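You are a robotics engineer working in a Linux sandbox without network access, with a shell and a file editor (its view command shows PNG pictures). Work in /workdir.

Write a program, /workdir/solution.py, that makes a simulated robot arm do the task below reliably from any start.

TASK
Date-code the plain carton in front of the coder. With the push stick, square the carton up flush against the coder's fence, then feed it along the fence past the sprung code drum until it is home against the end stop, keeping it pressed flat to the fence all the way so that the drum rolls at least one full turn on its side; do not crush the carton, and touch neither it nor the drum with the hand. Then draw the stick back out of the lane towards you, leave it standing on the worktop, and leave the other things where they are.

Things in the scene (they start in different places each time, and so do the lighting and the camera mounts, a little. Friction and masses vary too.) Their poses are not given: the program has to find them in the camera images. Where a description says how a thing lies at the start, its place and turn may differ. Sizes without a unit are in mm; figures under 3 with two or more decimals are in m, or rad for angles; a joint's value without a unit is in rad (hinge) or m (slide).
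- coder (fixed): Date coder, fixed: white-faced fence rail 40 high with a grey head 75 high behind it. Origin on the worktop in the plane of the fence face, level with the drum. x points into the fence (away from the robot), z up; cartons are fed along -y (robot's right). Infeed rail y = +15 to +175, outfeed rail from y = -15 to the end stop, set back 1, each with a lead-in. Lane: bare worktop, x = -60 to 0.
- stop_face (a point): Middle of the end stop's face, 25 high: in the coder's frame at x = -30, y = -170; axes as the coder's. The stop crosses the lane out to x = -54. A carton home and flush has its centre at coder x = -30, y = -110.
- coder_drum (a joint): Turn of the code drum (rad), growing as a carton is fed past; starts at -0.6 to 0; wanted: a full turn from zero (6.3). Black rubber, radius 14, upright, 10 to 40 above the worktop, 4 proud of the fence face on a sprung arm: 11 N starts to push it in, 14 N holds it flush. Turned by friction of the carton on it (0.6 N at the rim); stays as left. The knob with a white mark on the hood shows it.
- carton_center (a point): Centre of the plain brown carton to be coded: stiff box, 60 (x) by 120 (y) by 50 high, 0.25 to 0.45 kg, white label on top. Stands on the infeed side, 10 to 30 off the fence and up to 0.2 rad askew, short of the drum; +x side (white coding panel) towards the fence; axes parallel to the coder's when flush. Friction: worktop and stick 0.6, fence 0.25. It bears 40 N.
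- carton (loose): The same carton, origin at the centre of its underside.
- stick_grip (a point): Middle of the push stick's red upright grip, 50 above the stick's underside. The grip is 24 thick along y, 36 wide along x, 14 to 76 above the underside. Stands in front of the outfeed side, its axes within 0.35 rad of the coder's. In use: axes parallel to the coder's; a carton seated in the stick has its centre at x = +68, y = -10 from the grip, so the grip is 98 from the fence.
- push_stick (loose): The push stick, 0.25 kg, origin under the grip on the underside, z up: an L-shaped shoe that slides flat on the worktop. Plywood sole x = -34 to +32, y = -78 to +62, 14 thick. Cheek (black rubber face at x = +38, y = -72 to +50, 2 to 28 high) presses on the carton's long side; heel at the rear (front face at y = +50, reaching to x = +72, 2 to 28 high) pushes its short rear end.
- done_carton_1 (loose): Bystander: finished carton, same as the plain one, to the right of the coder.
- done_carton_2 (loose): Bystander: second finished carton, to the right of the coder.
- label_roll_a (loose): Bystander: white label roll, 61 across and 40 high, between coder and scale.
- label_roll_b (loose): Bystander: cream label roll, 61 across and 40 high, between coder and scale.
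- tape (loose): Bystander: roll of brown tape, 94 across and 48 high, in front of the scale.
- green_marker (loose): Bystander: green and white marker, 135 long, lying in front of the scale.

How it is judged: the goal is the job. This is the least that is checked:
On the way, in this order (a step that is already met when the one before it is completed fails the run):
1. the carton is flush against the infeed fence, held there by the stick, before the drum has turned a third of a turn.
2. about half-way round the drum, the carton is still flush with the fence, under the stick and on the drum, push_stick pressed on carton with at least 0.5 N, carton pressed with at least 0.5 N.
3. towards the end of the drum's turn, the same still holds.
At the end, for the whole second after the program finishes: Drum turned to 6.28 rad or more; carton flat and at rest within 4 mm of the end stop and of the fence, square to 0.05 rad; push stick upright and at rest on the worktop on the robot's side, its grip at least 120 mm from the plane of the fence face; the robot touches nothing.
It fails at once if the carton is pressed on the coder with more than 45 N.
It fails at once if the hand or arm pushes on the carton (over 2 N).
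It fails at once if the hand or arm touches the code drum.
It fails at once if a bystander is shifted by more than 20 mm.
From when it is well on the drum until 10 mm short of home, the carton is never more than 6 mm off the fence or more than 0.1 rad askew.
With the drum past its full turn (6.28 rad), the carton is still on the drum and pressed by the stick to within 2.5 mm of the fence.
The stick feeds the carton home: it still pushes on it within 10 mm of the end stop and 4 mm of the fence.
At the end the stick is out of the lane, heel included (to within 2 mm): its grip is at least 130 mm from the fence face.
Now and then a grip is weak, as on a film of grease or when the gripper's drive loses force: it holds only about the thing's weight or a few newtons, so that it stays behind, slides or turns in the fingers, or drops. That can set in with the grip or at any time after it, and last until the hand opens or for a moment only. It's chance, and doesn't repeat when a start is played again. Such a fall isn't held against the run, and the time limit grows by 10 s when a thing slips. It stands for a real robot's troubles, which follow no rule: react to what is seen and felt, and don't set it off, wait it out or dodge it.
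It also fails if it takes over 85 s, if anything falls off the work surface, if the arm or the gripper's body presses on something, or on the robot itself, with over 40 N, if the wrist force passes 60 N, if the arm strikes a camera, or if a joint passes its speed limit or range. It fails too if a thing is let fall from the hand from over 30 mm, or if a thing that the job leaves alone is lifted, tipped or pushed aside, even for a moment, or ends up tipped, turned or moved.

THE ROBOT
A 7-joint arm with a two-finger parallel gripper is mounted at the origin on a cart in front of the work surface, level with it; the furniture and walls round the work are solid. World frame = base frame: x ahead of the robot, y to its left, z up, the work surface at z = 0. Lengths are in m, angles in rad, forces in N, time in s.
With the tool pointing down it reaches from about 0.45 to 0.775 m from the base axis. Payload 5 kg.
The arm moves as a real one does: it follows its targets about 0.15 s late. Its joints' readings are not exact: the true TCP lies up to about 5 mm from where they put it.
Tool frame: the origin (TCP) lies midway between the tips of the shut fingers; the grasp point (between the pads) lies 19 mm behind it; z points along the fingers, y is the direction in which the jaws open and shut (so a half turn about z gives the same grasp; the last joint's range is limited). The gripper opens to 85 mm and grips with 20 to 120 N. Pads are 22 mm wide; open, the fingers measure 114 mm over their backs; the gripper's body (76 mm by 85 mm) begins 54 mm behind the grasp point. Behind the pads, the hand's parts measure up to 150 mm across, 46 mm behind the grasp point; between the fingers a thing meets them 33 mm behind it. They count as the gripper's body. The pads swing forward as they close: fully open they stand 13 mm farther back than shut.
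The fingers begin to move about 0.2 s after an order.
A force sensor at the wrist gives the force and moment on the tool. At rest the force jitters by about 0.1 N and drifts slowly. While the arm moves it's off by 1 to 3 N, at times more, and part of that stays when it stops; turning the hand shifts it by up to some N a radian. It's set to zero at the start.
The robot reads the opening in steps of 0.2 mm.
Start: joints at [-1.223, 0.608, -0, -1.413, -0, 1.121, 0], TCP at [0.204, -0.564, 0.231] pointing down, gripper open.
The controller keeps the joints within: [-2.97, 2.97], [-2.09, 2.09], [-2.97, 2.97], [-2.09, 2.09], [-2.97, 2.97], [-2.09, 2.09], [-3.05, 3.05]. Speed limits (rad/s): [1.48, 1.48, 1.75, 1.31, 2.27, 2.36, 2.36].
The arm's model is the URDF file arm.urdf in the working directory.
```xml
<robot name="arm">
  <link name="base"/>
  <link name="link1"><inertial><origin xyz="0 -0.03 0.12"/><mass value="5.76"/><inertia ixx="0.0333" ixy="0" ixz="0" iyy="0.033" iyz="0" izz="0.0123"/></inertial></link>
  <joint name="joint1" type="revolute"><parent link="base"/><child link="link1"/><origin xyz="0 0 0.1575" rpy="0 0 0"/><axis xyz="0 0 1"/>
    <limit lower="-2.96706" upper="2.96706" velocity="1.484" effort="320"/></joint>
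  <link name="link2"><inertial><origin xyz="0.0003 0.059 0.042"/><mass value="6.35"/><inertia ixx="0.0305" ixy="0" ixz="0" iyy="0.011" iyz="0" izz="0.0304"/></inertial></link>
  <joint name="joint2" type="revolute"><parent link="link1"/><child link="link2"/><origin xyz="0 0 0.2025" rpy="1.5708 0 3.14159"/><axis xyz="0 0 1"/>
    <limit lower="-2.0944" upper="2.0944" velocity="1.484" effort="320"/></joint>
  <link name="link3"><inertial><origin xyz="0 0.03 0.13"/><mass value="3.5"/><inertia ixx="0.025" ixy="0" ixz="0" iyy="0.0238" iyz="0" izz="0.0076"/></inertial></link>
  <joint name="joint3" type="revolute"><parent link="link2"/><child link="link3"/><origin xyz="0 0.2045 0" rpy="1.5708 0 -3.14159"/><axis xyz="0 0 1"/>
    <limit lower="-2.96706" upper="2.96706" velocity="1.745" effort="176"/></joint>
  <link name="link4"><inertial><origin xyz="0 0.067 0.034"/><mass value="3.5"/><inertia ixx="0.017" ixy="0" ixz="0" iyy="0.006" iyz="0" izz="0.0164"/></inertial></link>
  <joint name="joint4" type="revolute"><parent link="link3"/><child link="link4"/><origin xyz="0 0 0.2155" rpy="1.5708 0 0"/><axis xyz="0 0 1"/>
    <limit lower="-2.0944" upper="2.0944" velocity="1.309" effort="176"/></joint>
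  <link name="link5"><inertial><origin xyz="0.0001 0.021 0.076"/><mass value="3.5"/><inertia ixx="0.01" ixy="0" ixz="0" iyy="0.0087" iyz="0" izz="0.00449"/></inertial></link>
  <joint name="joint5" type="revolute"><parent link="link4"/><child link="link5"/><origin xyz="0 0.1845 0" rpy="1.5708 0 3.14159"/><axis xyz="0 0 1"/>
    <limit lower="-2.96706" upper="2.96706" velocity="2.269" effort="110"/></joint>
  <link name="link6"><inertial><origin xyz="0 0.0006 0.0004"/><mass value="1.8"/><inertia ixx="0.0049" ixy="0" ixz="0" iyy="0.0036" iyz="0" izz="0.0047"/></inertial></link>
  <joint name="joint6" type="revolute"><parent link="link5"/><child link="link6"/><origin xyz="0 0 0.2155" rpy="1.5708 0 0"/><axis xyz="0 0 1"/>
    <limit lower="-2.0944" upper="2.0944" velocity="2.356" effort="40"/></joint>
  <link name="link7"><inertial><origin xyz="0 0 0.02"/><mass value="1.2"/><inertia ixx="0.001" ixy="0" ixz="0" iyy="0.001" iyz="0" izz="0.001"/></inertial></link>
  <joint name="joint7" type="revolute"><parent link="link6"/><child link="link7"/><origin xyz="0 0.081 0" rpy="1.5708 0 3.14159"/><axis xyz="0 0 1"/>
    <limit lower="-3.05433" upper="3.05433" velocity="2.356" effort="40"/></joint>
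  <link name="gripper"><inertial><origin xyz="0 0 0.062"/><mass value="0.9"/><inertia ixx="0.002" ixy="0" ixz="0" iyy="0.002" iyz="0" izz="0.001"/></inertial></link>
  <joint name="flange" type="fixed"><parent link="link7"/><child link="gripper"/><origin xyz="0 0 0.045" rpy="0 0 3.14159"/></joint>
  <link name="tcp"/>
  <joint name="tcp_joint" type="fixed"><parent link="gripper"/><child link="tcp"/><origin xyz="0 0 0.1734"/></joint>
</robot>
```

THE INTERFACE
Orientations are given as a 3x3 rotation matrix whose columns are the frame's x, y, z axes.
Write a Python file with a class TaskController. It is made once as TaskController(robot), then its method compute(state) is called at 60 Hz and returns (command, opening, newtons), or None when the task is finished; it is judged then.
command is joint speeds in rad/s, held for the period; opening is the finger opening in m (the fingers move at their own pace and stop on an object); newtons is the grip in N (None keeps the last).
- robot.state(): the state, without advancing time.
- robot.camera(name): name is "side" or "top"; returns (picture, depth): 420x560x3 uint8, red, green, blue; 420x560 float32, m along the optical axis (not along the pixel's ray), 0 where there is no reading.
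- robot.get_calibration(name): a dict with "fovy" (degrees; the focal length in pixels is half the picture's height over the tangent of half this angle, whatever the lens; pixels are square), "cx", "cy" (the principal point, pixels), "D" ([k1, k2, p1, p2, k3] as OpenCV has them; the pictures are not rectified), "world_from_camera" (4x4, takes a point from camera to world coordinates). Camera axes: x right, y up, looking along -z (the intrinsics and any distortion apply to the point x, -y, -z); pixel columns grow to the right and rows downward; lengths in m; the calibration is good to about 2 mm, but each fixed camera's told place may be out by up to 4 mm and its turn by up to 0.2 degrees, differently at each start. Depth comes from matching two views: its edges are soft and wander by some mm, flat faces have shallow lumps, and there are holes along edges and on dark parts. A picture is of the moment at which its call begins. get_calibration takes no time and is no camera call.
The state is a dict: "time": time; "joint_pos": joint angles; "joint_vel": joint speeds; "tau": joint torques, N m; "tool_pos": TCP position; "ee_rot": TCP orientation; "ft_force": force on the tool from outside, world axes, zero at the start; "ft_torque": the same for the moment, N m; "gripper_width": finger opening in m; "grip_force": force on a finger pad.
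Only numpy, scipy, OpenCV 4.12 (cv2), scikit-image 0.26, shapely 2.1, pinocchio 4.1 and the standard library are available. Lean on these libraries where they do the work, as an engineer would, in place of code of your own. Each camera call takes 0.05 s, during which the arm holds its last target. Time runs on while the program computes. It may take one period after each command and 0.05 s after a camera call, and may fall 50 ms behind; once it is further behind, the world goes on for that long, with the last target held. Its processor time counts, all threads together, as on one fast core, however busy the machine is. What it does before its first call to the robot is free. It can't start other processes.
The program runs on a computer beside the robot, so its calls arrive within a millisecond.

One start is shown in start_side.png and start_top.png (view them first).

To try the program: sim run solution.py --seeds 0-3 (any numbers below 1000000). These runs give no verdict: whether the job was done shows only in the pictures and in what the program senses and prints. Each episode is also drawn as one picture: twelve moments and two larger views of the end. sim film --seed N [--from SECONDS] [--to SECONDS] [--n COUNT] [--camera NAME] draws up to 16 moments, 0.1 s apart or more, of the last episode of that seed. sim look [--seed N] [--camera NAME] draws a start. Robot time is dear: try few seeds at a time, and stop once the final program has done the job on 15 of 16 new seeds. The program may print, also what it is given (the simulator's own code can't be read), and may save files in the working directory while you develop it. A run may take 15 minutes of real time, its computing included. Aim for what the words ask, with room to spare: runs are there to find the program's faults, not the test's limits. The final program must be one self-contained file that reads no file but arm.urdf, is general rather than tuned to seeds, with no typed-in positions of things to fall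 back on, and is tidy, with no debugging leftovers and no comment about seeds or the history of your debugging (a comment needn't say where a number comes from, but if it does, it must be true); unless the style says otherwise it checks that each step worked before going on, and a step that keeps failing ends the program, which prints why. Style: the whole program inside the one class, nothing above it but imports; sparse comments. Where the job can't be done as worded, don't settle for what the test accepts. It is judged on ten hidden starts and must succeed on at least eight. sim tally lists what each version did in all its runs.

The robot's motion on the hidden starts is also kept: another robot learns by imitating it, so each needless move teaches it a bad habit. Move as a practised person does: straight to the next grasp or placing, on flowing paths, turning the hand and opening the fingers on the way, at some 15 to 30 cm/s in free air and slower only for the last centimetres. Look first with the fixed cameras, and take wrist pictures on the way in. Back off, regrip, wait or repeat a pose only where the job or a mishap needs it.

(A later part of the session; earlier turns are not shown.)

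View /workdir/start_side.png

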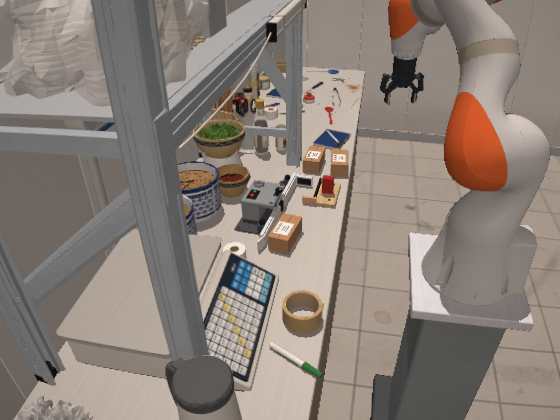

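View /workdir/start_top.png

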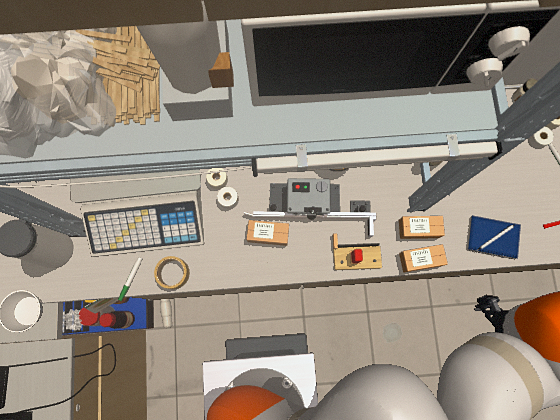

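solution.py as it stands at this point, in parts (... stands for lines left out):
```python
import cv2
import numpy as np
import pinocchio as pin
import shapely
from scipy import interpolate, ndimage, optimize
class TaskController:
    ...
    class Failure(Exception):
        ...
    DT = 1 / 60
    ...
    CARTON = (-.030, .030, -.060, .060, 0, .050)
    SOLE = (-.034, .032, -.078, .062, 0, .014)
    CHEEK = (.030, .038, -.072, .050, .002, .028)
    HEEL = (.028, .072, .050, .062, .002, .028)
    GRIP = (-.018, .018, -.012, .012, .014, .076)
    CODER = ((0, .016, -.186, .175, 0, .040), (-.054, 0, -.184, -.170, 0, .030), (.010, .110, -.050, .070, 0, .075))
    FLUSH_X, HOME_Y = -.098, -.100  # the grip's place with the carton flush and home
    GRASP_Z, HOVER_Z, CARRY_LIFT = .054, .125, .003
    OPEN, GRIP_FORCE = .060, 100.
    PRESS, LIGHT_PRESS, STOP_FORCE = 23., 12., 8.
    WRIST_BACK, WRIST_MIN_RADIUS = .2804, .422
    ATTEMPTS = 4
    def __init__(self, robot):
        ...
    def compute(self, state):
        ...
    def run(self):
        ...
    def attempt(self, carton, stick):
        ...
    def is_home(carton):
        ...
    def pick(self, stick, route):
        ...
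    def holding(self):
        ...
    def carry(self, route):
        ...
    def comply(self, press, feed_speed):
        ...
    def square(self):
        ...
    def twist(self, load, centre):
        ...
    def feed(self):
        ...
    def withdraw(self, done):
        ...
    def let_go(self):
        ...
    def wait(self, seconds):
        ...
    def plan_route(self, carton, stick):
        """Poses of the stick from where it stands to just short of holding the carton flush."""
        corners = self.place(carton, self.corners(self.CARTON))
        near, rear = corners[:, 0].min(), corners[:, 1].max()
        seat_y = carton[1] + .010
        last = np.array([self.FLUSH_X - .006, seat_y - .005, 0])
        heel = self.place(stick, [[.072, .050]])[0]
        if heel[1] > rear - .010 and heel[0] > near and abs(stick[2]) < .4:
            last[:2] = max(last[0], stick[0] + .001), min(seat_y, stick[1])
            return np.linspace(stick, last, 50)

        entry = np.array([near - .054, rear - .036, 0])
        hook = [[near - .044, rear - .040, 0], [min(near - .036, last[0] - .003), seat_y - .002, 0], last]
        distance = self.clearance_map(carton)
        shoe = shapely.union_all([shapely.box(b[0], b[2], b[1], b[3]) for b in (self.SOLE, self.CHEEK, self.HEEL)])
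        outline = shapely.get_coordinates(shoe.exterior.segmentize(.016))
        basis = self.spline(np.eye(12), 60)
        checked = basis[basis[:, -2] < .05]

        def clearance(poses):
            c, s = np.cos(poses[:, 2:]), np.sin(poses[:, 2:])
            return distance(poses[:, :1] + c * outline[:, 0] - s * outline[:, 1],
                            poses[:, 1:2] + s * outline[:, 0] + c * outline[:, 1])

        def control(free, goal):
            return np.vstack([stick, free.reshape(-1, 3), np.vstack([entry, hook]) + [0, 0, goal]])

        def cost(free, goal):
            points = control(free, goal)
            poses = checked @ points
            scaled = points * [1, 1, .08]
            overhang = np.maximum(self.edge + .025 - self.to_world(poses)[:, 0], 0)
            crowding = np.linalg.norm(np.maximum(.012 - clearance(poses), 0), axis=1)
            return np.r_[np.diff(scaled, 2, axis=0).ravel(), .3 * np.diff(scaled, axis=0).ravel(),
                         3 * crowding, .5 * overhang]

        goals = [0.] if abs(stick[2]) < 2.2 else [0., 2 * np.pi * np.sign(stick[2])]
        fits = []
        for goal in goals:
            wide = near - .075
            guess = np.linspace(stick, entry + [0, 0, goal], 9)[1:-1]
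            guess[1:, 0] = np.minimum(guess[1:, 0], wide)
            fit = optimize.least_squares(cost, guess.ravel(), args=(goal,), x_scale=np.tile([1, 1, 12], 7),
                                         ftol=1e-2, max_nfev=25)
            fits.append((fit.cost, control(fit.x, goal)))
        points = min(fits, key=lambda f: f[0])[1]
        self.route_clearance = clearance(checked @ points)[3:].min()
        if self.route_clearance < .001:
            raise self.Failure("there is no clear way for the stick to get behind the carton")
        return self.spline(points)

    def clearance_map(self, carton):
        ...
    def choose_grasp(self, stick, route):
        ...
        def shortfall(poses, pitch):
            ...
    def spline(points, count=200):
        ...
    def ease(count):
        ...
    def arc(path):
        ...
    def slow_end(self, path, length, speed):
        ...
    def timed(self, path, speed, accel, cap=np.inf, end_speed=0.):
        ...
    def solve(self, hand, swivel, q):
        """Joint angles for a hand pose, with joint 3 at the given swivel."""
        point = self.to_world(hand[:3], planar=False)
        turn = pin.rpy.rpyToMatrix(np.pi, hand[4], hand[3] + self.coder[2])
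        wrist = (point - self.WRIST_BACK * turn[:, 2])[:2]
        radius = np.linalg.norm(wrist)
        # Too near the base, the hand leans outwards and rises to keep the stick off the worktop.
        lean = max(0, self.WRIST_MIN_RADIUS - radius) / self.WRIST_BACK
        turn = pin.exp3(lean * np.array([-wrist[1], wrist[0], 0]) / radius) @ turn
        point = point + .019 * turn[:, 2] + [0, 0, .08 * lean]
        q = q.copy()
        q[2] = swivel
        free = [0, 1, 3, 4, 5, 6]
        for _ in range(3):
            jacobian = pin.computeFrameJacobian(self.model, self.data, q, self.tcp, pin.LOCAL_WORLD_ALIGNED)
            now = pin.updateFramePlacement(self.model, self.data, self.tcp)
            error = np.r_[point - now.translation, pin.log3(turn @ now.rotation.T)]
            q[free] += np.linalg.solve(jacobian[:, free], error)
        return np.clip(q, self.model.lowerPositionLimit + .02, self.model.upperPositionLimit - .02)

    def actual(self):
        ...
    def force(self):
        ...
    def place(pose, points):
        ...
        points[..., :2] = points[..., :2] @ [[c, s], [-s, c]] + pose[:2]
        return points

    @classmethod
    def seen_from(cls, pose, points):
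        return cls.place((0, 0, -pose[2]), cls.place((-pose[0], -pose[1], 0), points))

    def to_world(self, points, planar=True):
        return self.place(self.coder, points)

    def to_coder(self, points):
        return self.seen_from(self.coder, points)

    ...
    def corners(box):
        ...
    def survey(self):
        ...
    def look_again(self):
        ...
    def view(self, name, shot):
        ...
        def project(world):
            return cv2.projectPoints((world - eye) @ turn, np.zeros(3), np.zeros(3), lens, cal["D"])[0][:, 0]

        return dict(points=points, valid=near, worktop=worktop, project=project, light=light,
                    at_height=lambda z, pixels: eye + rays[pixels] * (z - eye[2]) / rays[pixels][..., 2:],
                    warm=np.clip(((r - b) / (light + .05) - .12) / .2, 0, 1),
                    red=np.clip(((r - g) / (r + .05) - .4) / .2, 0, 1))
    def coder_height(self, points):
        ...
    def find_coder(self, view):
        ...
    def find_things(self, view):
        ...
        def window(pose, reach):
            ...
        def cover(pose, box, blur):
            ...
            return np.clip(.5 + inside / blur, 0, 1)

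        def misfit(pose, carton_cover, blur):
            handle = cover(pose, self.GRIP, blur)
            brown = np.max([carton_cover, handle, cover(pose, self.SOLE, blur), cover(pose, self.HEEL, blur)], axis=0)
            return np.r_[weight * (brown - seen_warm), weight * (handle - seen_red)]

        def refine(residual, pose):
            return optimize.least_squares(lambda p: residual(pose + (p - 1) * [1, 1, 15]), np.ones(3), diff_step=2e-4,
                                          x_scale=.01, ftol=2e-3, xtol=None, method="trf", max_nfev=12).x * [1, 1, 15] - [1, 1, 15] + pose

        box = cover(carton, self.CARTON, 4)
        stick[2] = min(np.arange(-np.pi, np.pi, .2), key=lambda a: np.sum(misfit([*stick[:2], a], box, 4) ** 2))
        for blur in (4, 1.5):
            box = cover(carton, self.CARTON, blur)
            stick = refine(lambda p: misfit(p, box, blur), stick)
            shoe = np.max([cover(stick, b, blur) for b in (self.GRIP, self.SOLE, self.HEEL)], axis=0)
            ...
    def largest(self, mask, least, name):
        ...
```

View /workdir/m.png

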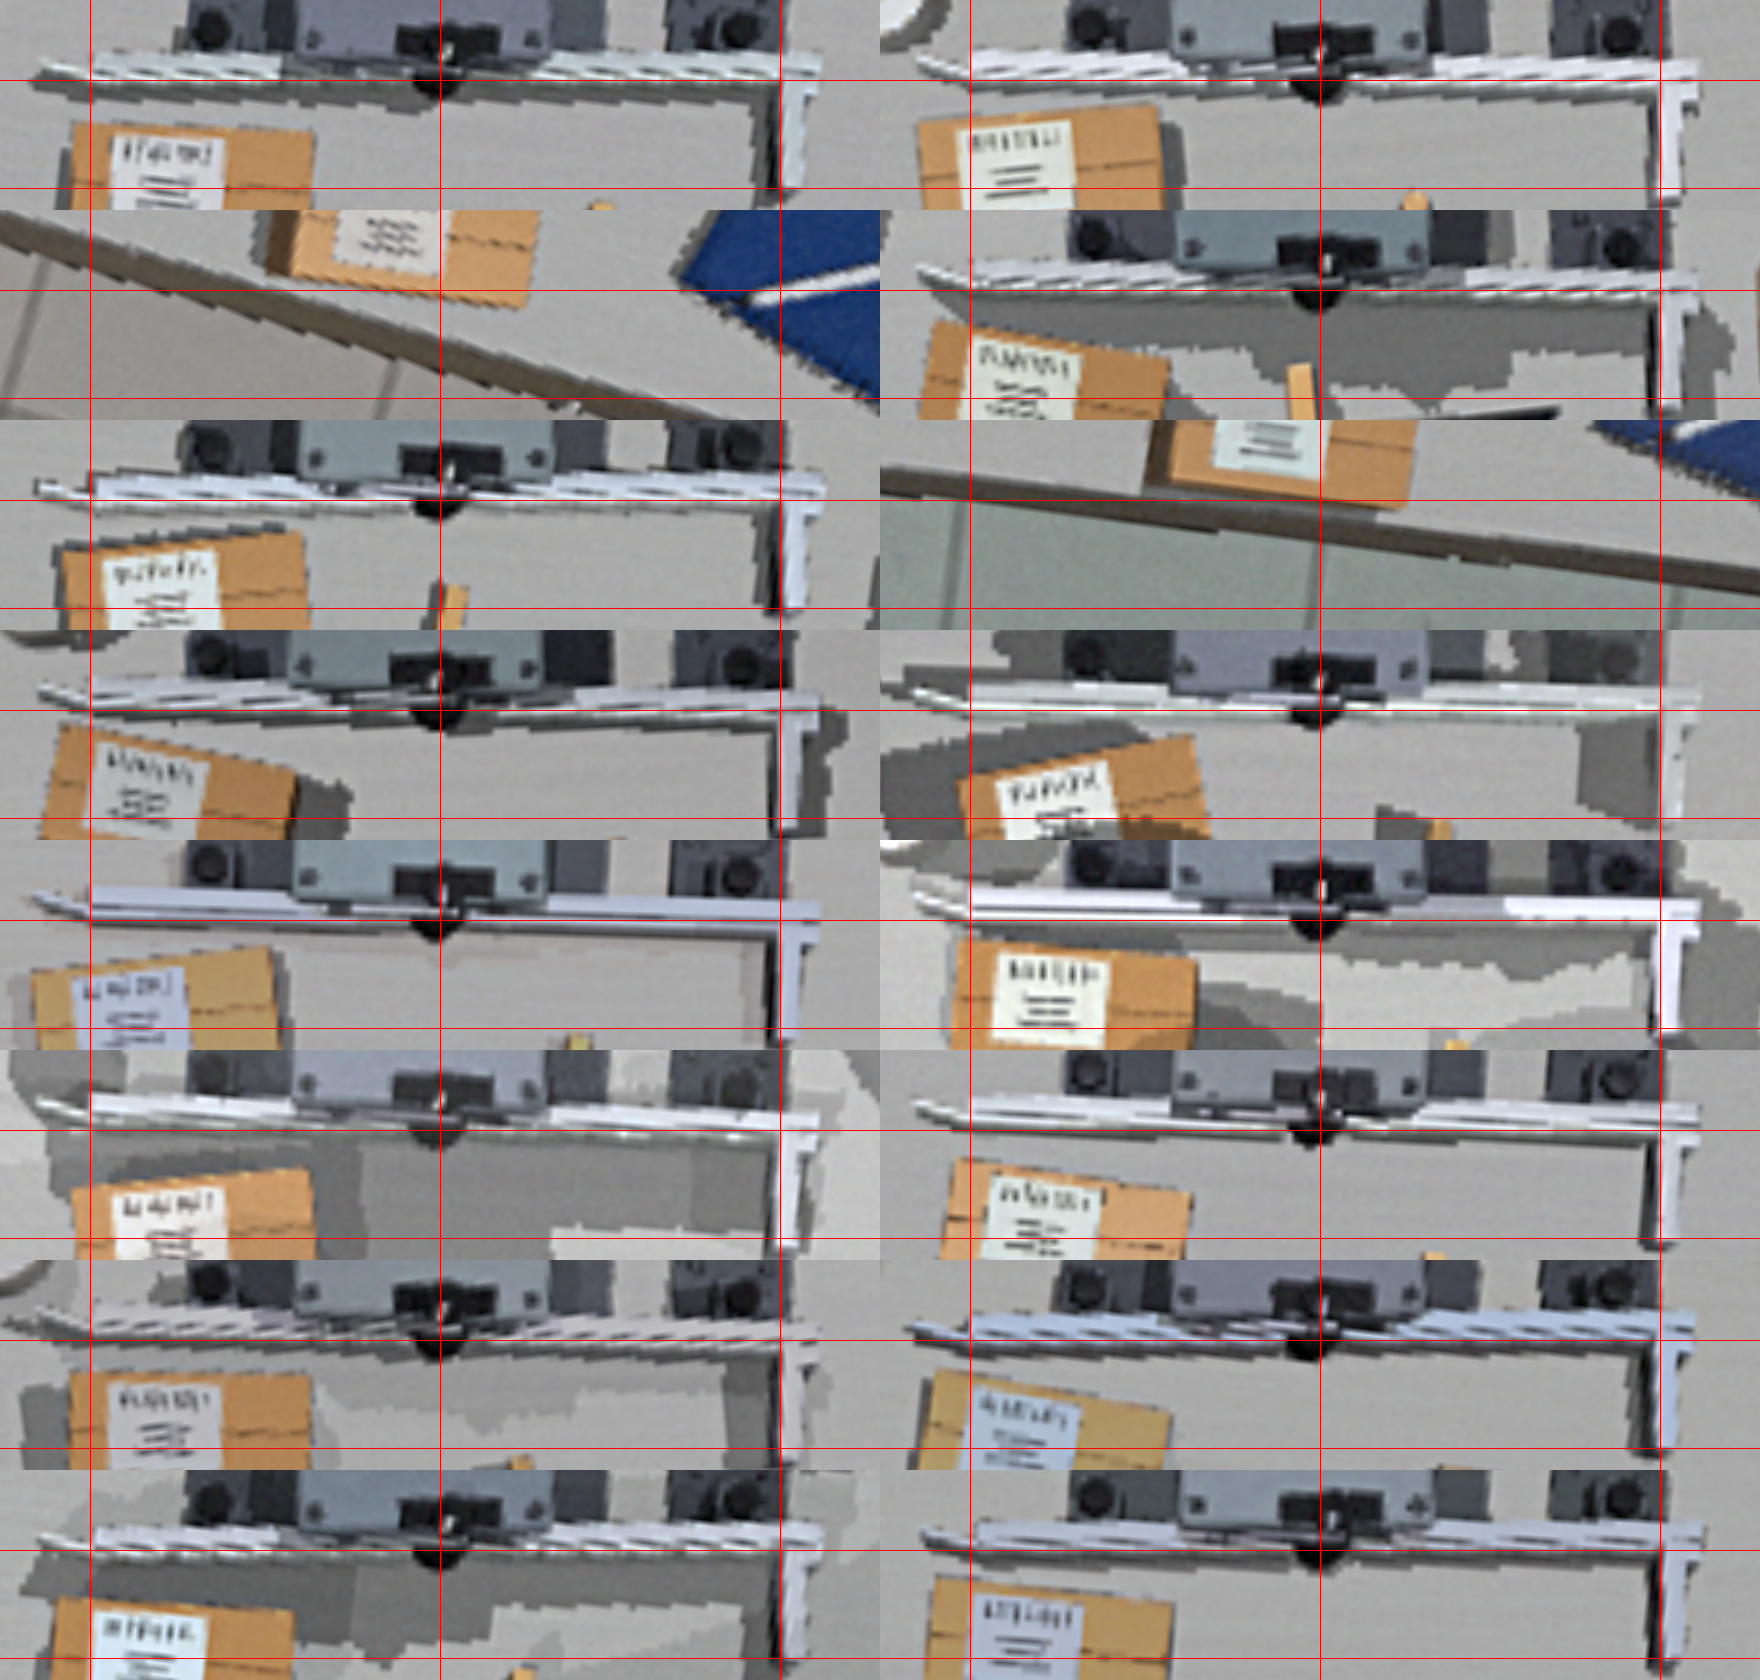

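```bash
cd /workdir; cat > v3.py <<'E'
import pickle,glob,cv2,numpy as np
from solution import TaskController as T
class R:
    def __init__(s,d): s.d=d
    def get_calibration(s,n): return s.d[n+'_cal']
t=[]
for f in sorted(glob.glob('data/d*.pkl')):
    d=pickle.load(open(f,'rb'));c=T(R(d));v=c.view('side',d['side'][0]);im=d['side'][0][0]
    r,g,b=cv2.split(np.float32(im/np.median(im[v['worktop']],0)))
    u,w=np.int32(v['project'](np.array([[.45,-.18,0]]))[0]); s=np.s_[w-45:w+55,u-50:u+35]
    cm=lambda a:cv2.applyColorMap(np.uint8(np.clip(a,0,1)*255),cv2.COLORMAP_TURBO)
    t.append(cv2.resize(np.hstack([im[s][...,::-1],cm(((r-b)/((r+g+b)/3+.05))[s]),cm(((r-g)/(r+.05))[s])]),None,fx=2,fy=2,interpolation=0))
cv2.imwrite('m.png',np.vstack([np.hstack(t[i:i+4]) for i in range(0,16,4)]))
E
python v3.py
```

View /workdir/m.png

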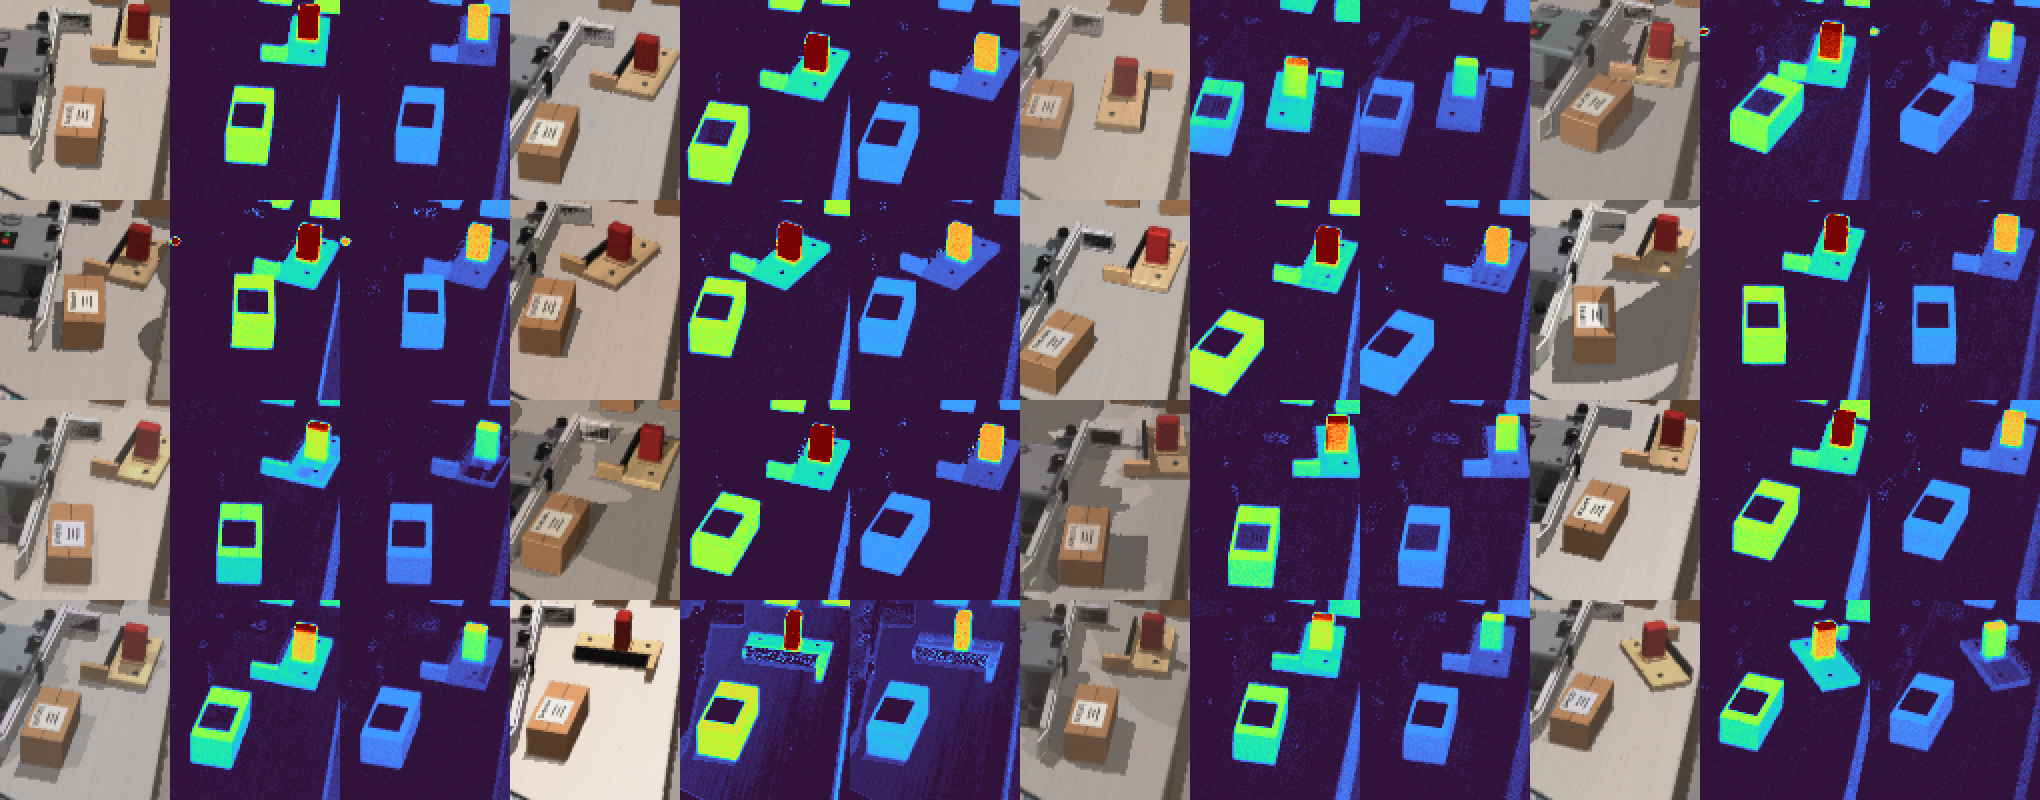

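```bash
cd /workdir; python - <<'E'
s=open('solution.py').read()
def rep(a,b):
    global s
    assert a in s,a
    s=s.replace(a,b)
rep("red=np.clip(((r - g) / (r + .05) - .4) / .2, 0, 1)","red=np.clip(((r - 2 * g + b) / (r + .05) - .17) / .16, 0, 1)")
rep("""        def refine(residual, pose):
            return optimize.least_squares(lambda p: residual(pose + (p - 1) * [1, 1, 15]), np.ones(3), diff_step=2e-4,
                                          x_scale=.01, ftol=2e-3, xtol=None, method="trf", max_nfev=12).x * [1, 1, 15] - [1, 1, 15] + pose
""","""        def refine(residual, pose):
            def slopes(p):
                return optimize.approx_fprime(p, residual, [2e-4, 2e-4, 3e-3])
            return optimize.least_squares(residual, pose, slopes, x_scale=[1, 1, 15], ftol=2e-3, max_nfev=12).x
""")
rep("""            stick = refine(lambda p: misfit(p, box, blur), stick)
""","""            off_cheek = np.r_[1 - cover(stick, self.CHEEK, blur), np.ones_like(weight)]
            stick = refine(lambda p: off_cheek * misfit(p, box, blur), stick)
""")
rep("""            wide = near - .075
            guess = np.linspace(stick, entry + [0, 0, goal], 9)[1:-1]
            guess[1:, 0] = np.minimum(guess[1:, 0], wide)
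""","""            guess = np.linspace(stick, [near - .085, entry[1], goal], 8)[1:]
            guess[2:, 0] = np.minimum(guess[2:, 0], near - .085)
""")
rep("checked = basis[basis[:, -2] < .05]","checked = basis[basis[:, -3] < .15]")
rep("entry = np.array([near - .054, rear - .036, 0])","entry = np.array([near - .056, rear - .034, 0])")
rep("[near - .044, rear - .040, 0]","[near - .046, rear - .042, 0]")
rep("def to_world(self, points, planar=True)","def to_world(self, points)")
rep(", planar=False","")
open('solution.py','w').write(s)
E
export OMP_NUM_THREADS=1 OPENBLAS_NUM_THREADS=1; python off.py
```

View /workdir/m.png

```text
there is no clear way for the stick to get behind the carton
d0 [ 0.5311 -0.169   0.1084] 0.92 [-0.0546  0.1247 -0.0378] [-0.1349 -0.1338 -0.0723] clr -0.0220 edge 0.055 g [-0.0723  0.      0.    ] t 0.52 0.02 
     side [ 0.0009 -0.0067  0.012   0.0007 -0.0093  0.0203]
there is no clear way for the stick to get behind the carton
d1 [ 0.5491 -0.16   -0.1031] 0.91 [-0.0477  0.1384  0.0908] [-0.1307 -0.0985 -0.0973] clr -0.0172 edge 0.049 g [-0.0973  0.      0.    ] t 0.57 0.03 
     side [-0.007   0.0076  0.0063 -0.0055  0.0088  0.0366]
there is no clear way for the stick to get behind the carton
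d10 [ 0.5858 -0.1848 -0.0711] 0.94 [-0.0527  0.1198  0.122 ] [-0.1433  0.0118 -3.0005] clr -0.0216 edge 0.085 g [-3.0005  0.      0.    ] t 0.53 0.05 
     side [-0.0001  0.0031  0.0366 -0.0008  0.006   0.012 ]
there is no clear way for the stick to get behind the carton
d11 [ 0.5141 -0.224  -0.0946] 0.92 [-0.0554  0.1383 -0.1672] [-0.101  -0.053   0.0971] clr -0.0246 edge 0.057 g [0.0971 0.     0.    ] t 0.54 0.03 
     side [ 0.0132 -0.0001  0.0146  0.014  -0.0001  0.0188]
there is no clear way for the stick to get behind the carton
d14 [ 0.5235 -0.2089  0.0848] 0.93 [-0.0518  0.1275  0.0921] [-0.1242 -0.0462 -0.2598] clr -0.0203 edge 0.049 g [-0.2598  0.      0.    ] t 0.52 0.03 
     side [ 0.0042 -0.0045 -0.0058  0.0051 -0.0034  0.0401]
there is no clear way for the stick to get behind the carton
d17 [ 0.5764 -0.1903 -0.0221] 0.90 [-0.0564  0.1281  0.0356] [-0.1263 -0.0578 -0.3809] clr -0.0237 edge 0.095 g [-0.3809  0.      0.    ] t 0.53 0.03 
     side [ 0.0023 -0.0092  0.0102  0.0028 -0.011   0.0274]
there is no clear way for the stick to get behind the carton
d2 [ 0.5527 -0.1331 -0.0776] 0.91 [-0.0492  0.1353 -0.2001] [-0.1379 -0.1413 -0.0635] clr -0.0217 edge 0.043 g [-0.0635  0.      0.    ] t 0.53 0.02 
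     side [-0.0001  0.0084  0.0201  0.0019  0.0111  0.0323]
there is no clear way for the stick to get behind the carton
d20 [ 0.5367 -0.1725  0.013 ] 0.93 [-0.0536  0.1193  0.1878] [-0.1295 -0.1097 -0.1037] clr -0.0240 edge 0.053 g [-0.1037  0.      0.    ] t 0.34 0.02 
     side [ 0.0059 -0.0008 -0.0037  0.0059 -0.0021  0.0206]
there is no clear way for the stick to get behind the carton
d22 [ 0.5277 -0.1556  0.0555] 0.92 [-0.0503  0.1416  0.1138] [-0.1385 -0.1095 -0.2403] clr -0.0200 edge 0.037 g [-0.2403  0.      0.    ] t 0.55 0.03 
     side [-0.0012  0.      0.0078  0.0007 -0.0022  0.0741]
there is no clear way for the stick to get behind the carton
d23 [ 0.5433 -0.1529 -0.0612] 0.93 [-0.0455  0.1229 -0.082 ] [-0.1327 -0.1216 -0.057 ] clr -0.0140 edge 0.044 g [-0.057  0.     0.   ] t 0.51 0.03 
     side [-0.0014  0.0037  0.0121  0.0006  0.0033  0.0238]
there is no clear way for the stick to get behind the carton
d25 [ 0.5303 -0.1365 -0.0011] 0.91 [-0.0543  0.1224  0.0835] [-0.1351 -0.1585  0.171 ] clr -0.0220 edge 0.040 g [0.171 0.    0.   ] t 0.57 0.03 
     side [ 0.0013  0.0033 -0.0029  0.0006  0.0017  0.0202]
there is no clear way for the stick to get behind the carton
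d3 [ 0.5388 -0.1883  0.0368] 0.92 [-0.0536  0.1281 -0.1525] [-0.1322 -0.1126 -0.0325] clr -0.0236 edge 0.050 g [-0.0325  0.      0.    ] t 0.49 0.03 
     side [-0.     -0.003   0.0121 -0.0009 -0.0074  0.031 ]
there is no clear way for the stick to get behind the carton
d33 [ 0.5497 -0.1765 -0.0321] 0.91 [-0.048   0.1257 -0.01  ] [-0.1312 -0.0925 -0.0614] clr -0.0140 edge 0.058 g [-0.0614  0.      0.    ] t 0.53 0.03 
     side [-0.0039  0.0032  0.024  -0.0029  0.0037  0.0339]
there is no clear way for the stick to get behind the carton
d4 [ 0.5782 -0.1972  0.0833] 0.92 [-0.0558  0.1384 -0.1919] [-0.1393 -0.0831  1.4212] clr -0.0257 edge 0.089 g [1.4212 0.     0.    ] t 0.40 0.01 
     side [ 0.0012 -0.0004  0.0218  0.002   0.0021  0.0211]
there is no clear way for the stick to get behind the carton
d44 [ 0.5469 -0.1806  0.1107] 0.93 [-0.0579  0.135  -0.0611] [-0.1321 -0.094  -0.0576] clr -0.0248 edge 0.064 g [-0.0576  0.      0.    ] t 0.38 0.01 
     side [-0.0025 -0.0062  0.0102 -0.0029 -0.0096  0.0142]
there is no clear way for the stick to get behind the carton
d5 [ 0.5516 -0.2167 -0.0022] 0.92 [-0.0511  0.1369 -0.1092] [-0.1263 -0.0562 -2.5642] clr -0.0207 edge 0.071 g [-2.5642  0.      0.    ] t 0.51 0.05 
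     side [0.0051 0.0016 0.0269 0.006  0.0013 0.0285]
```

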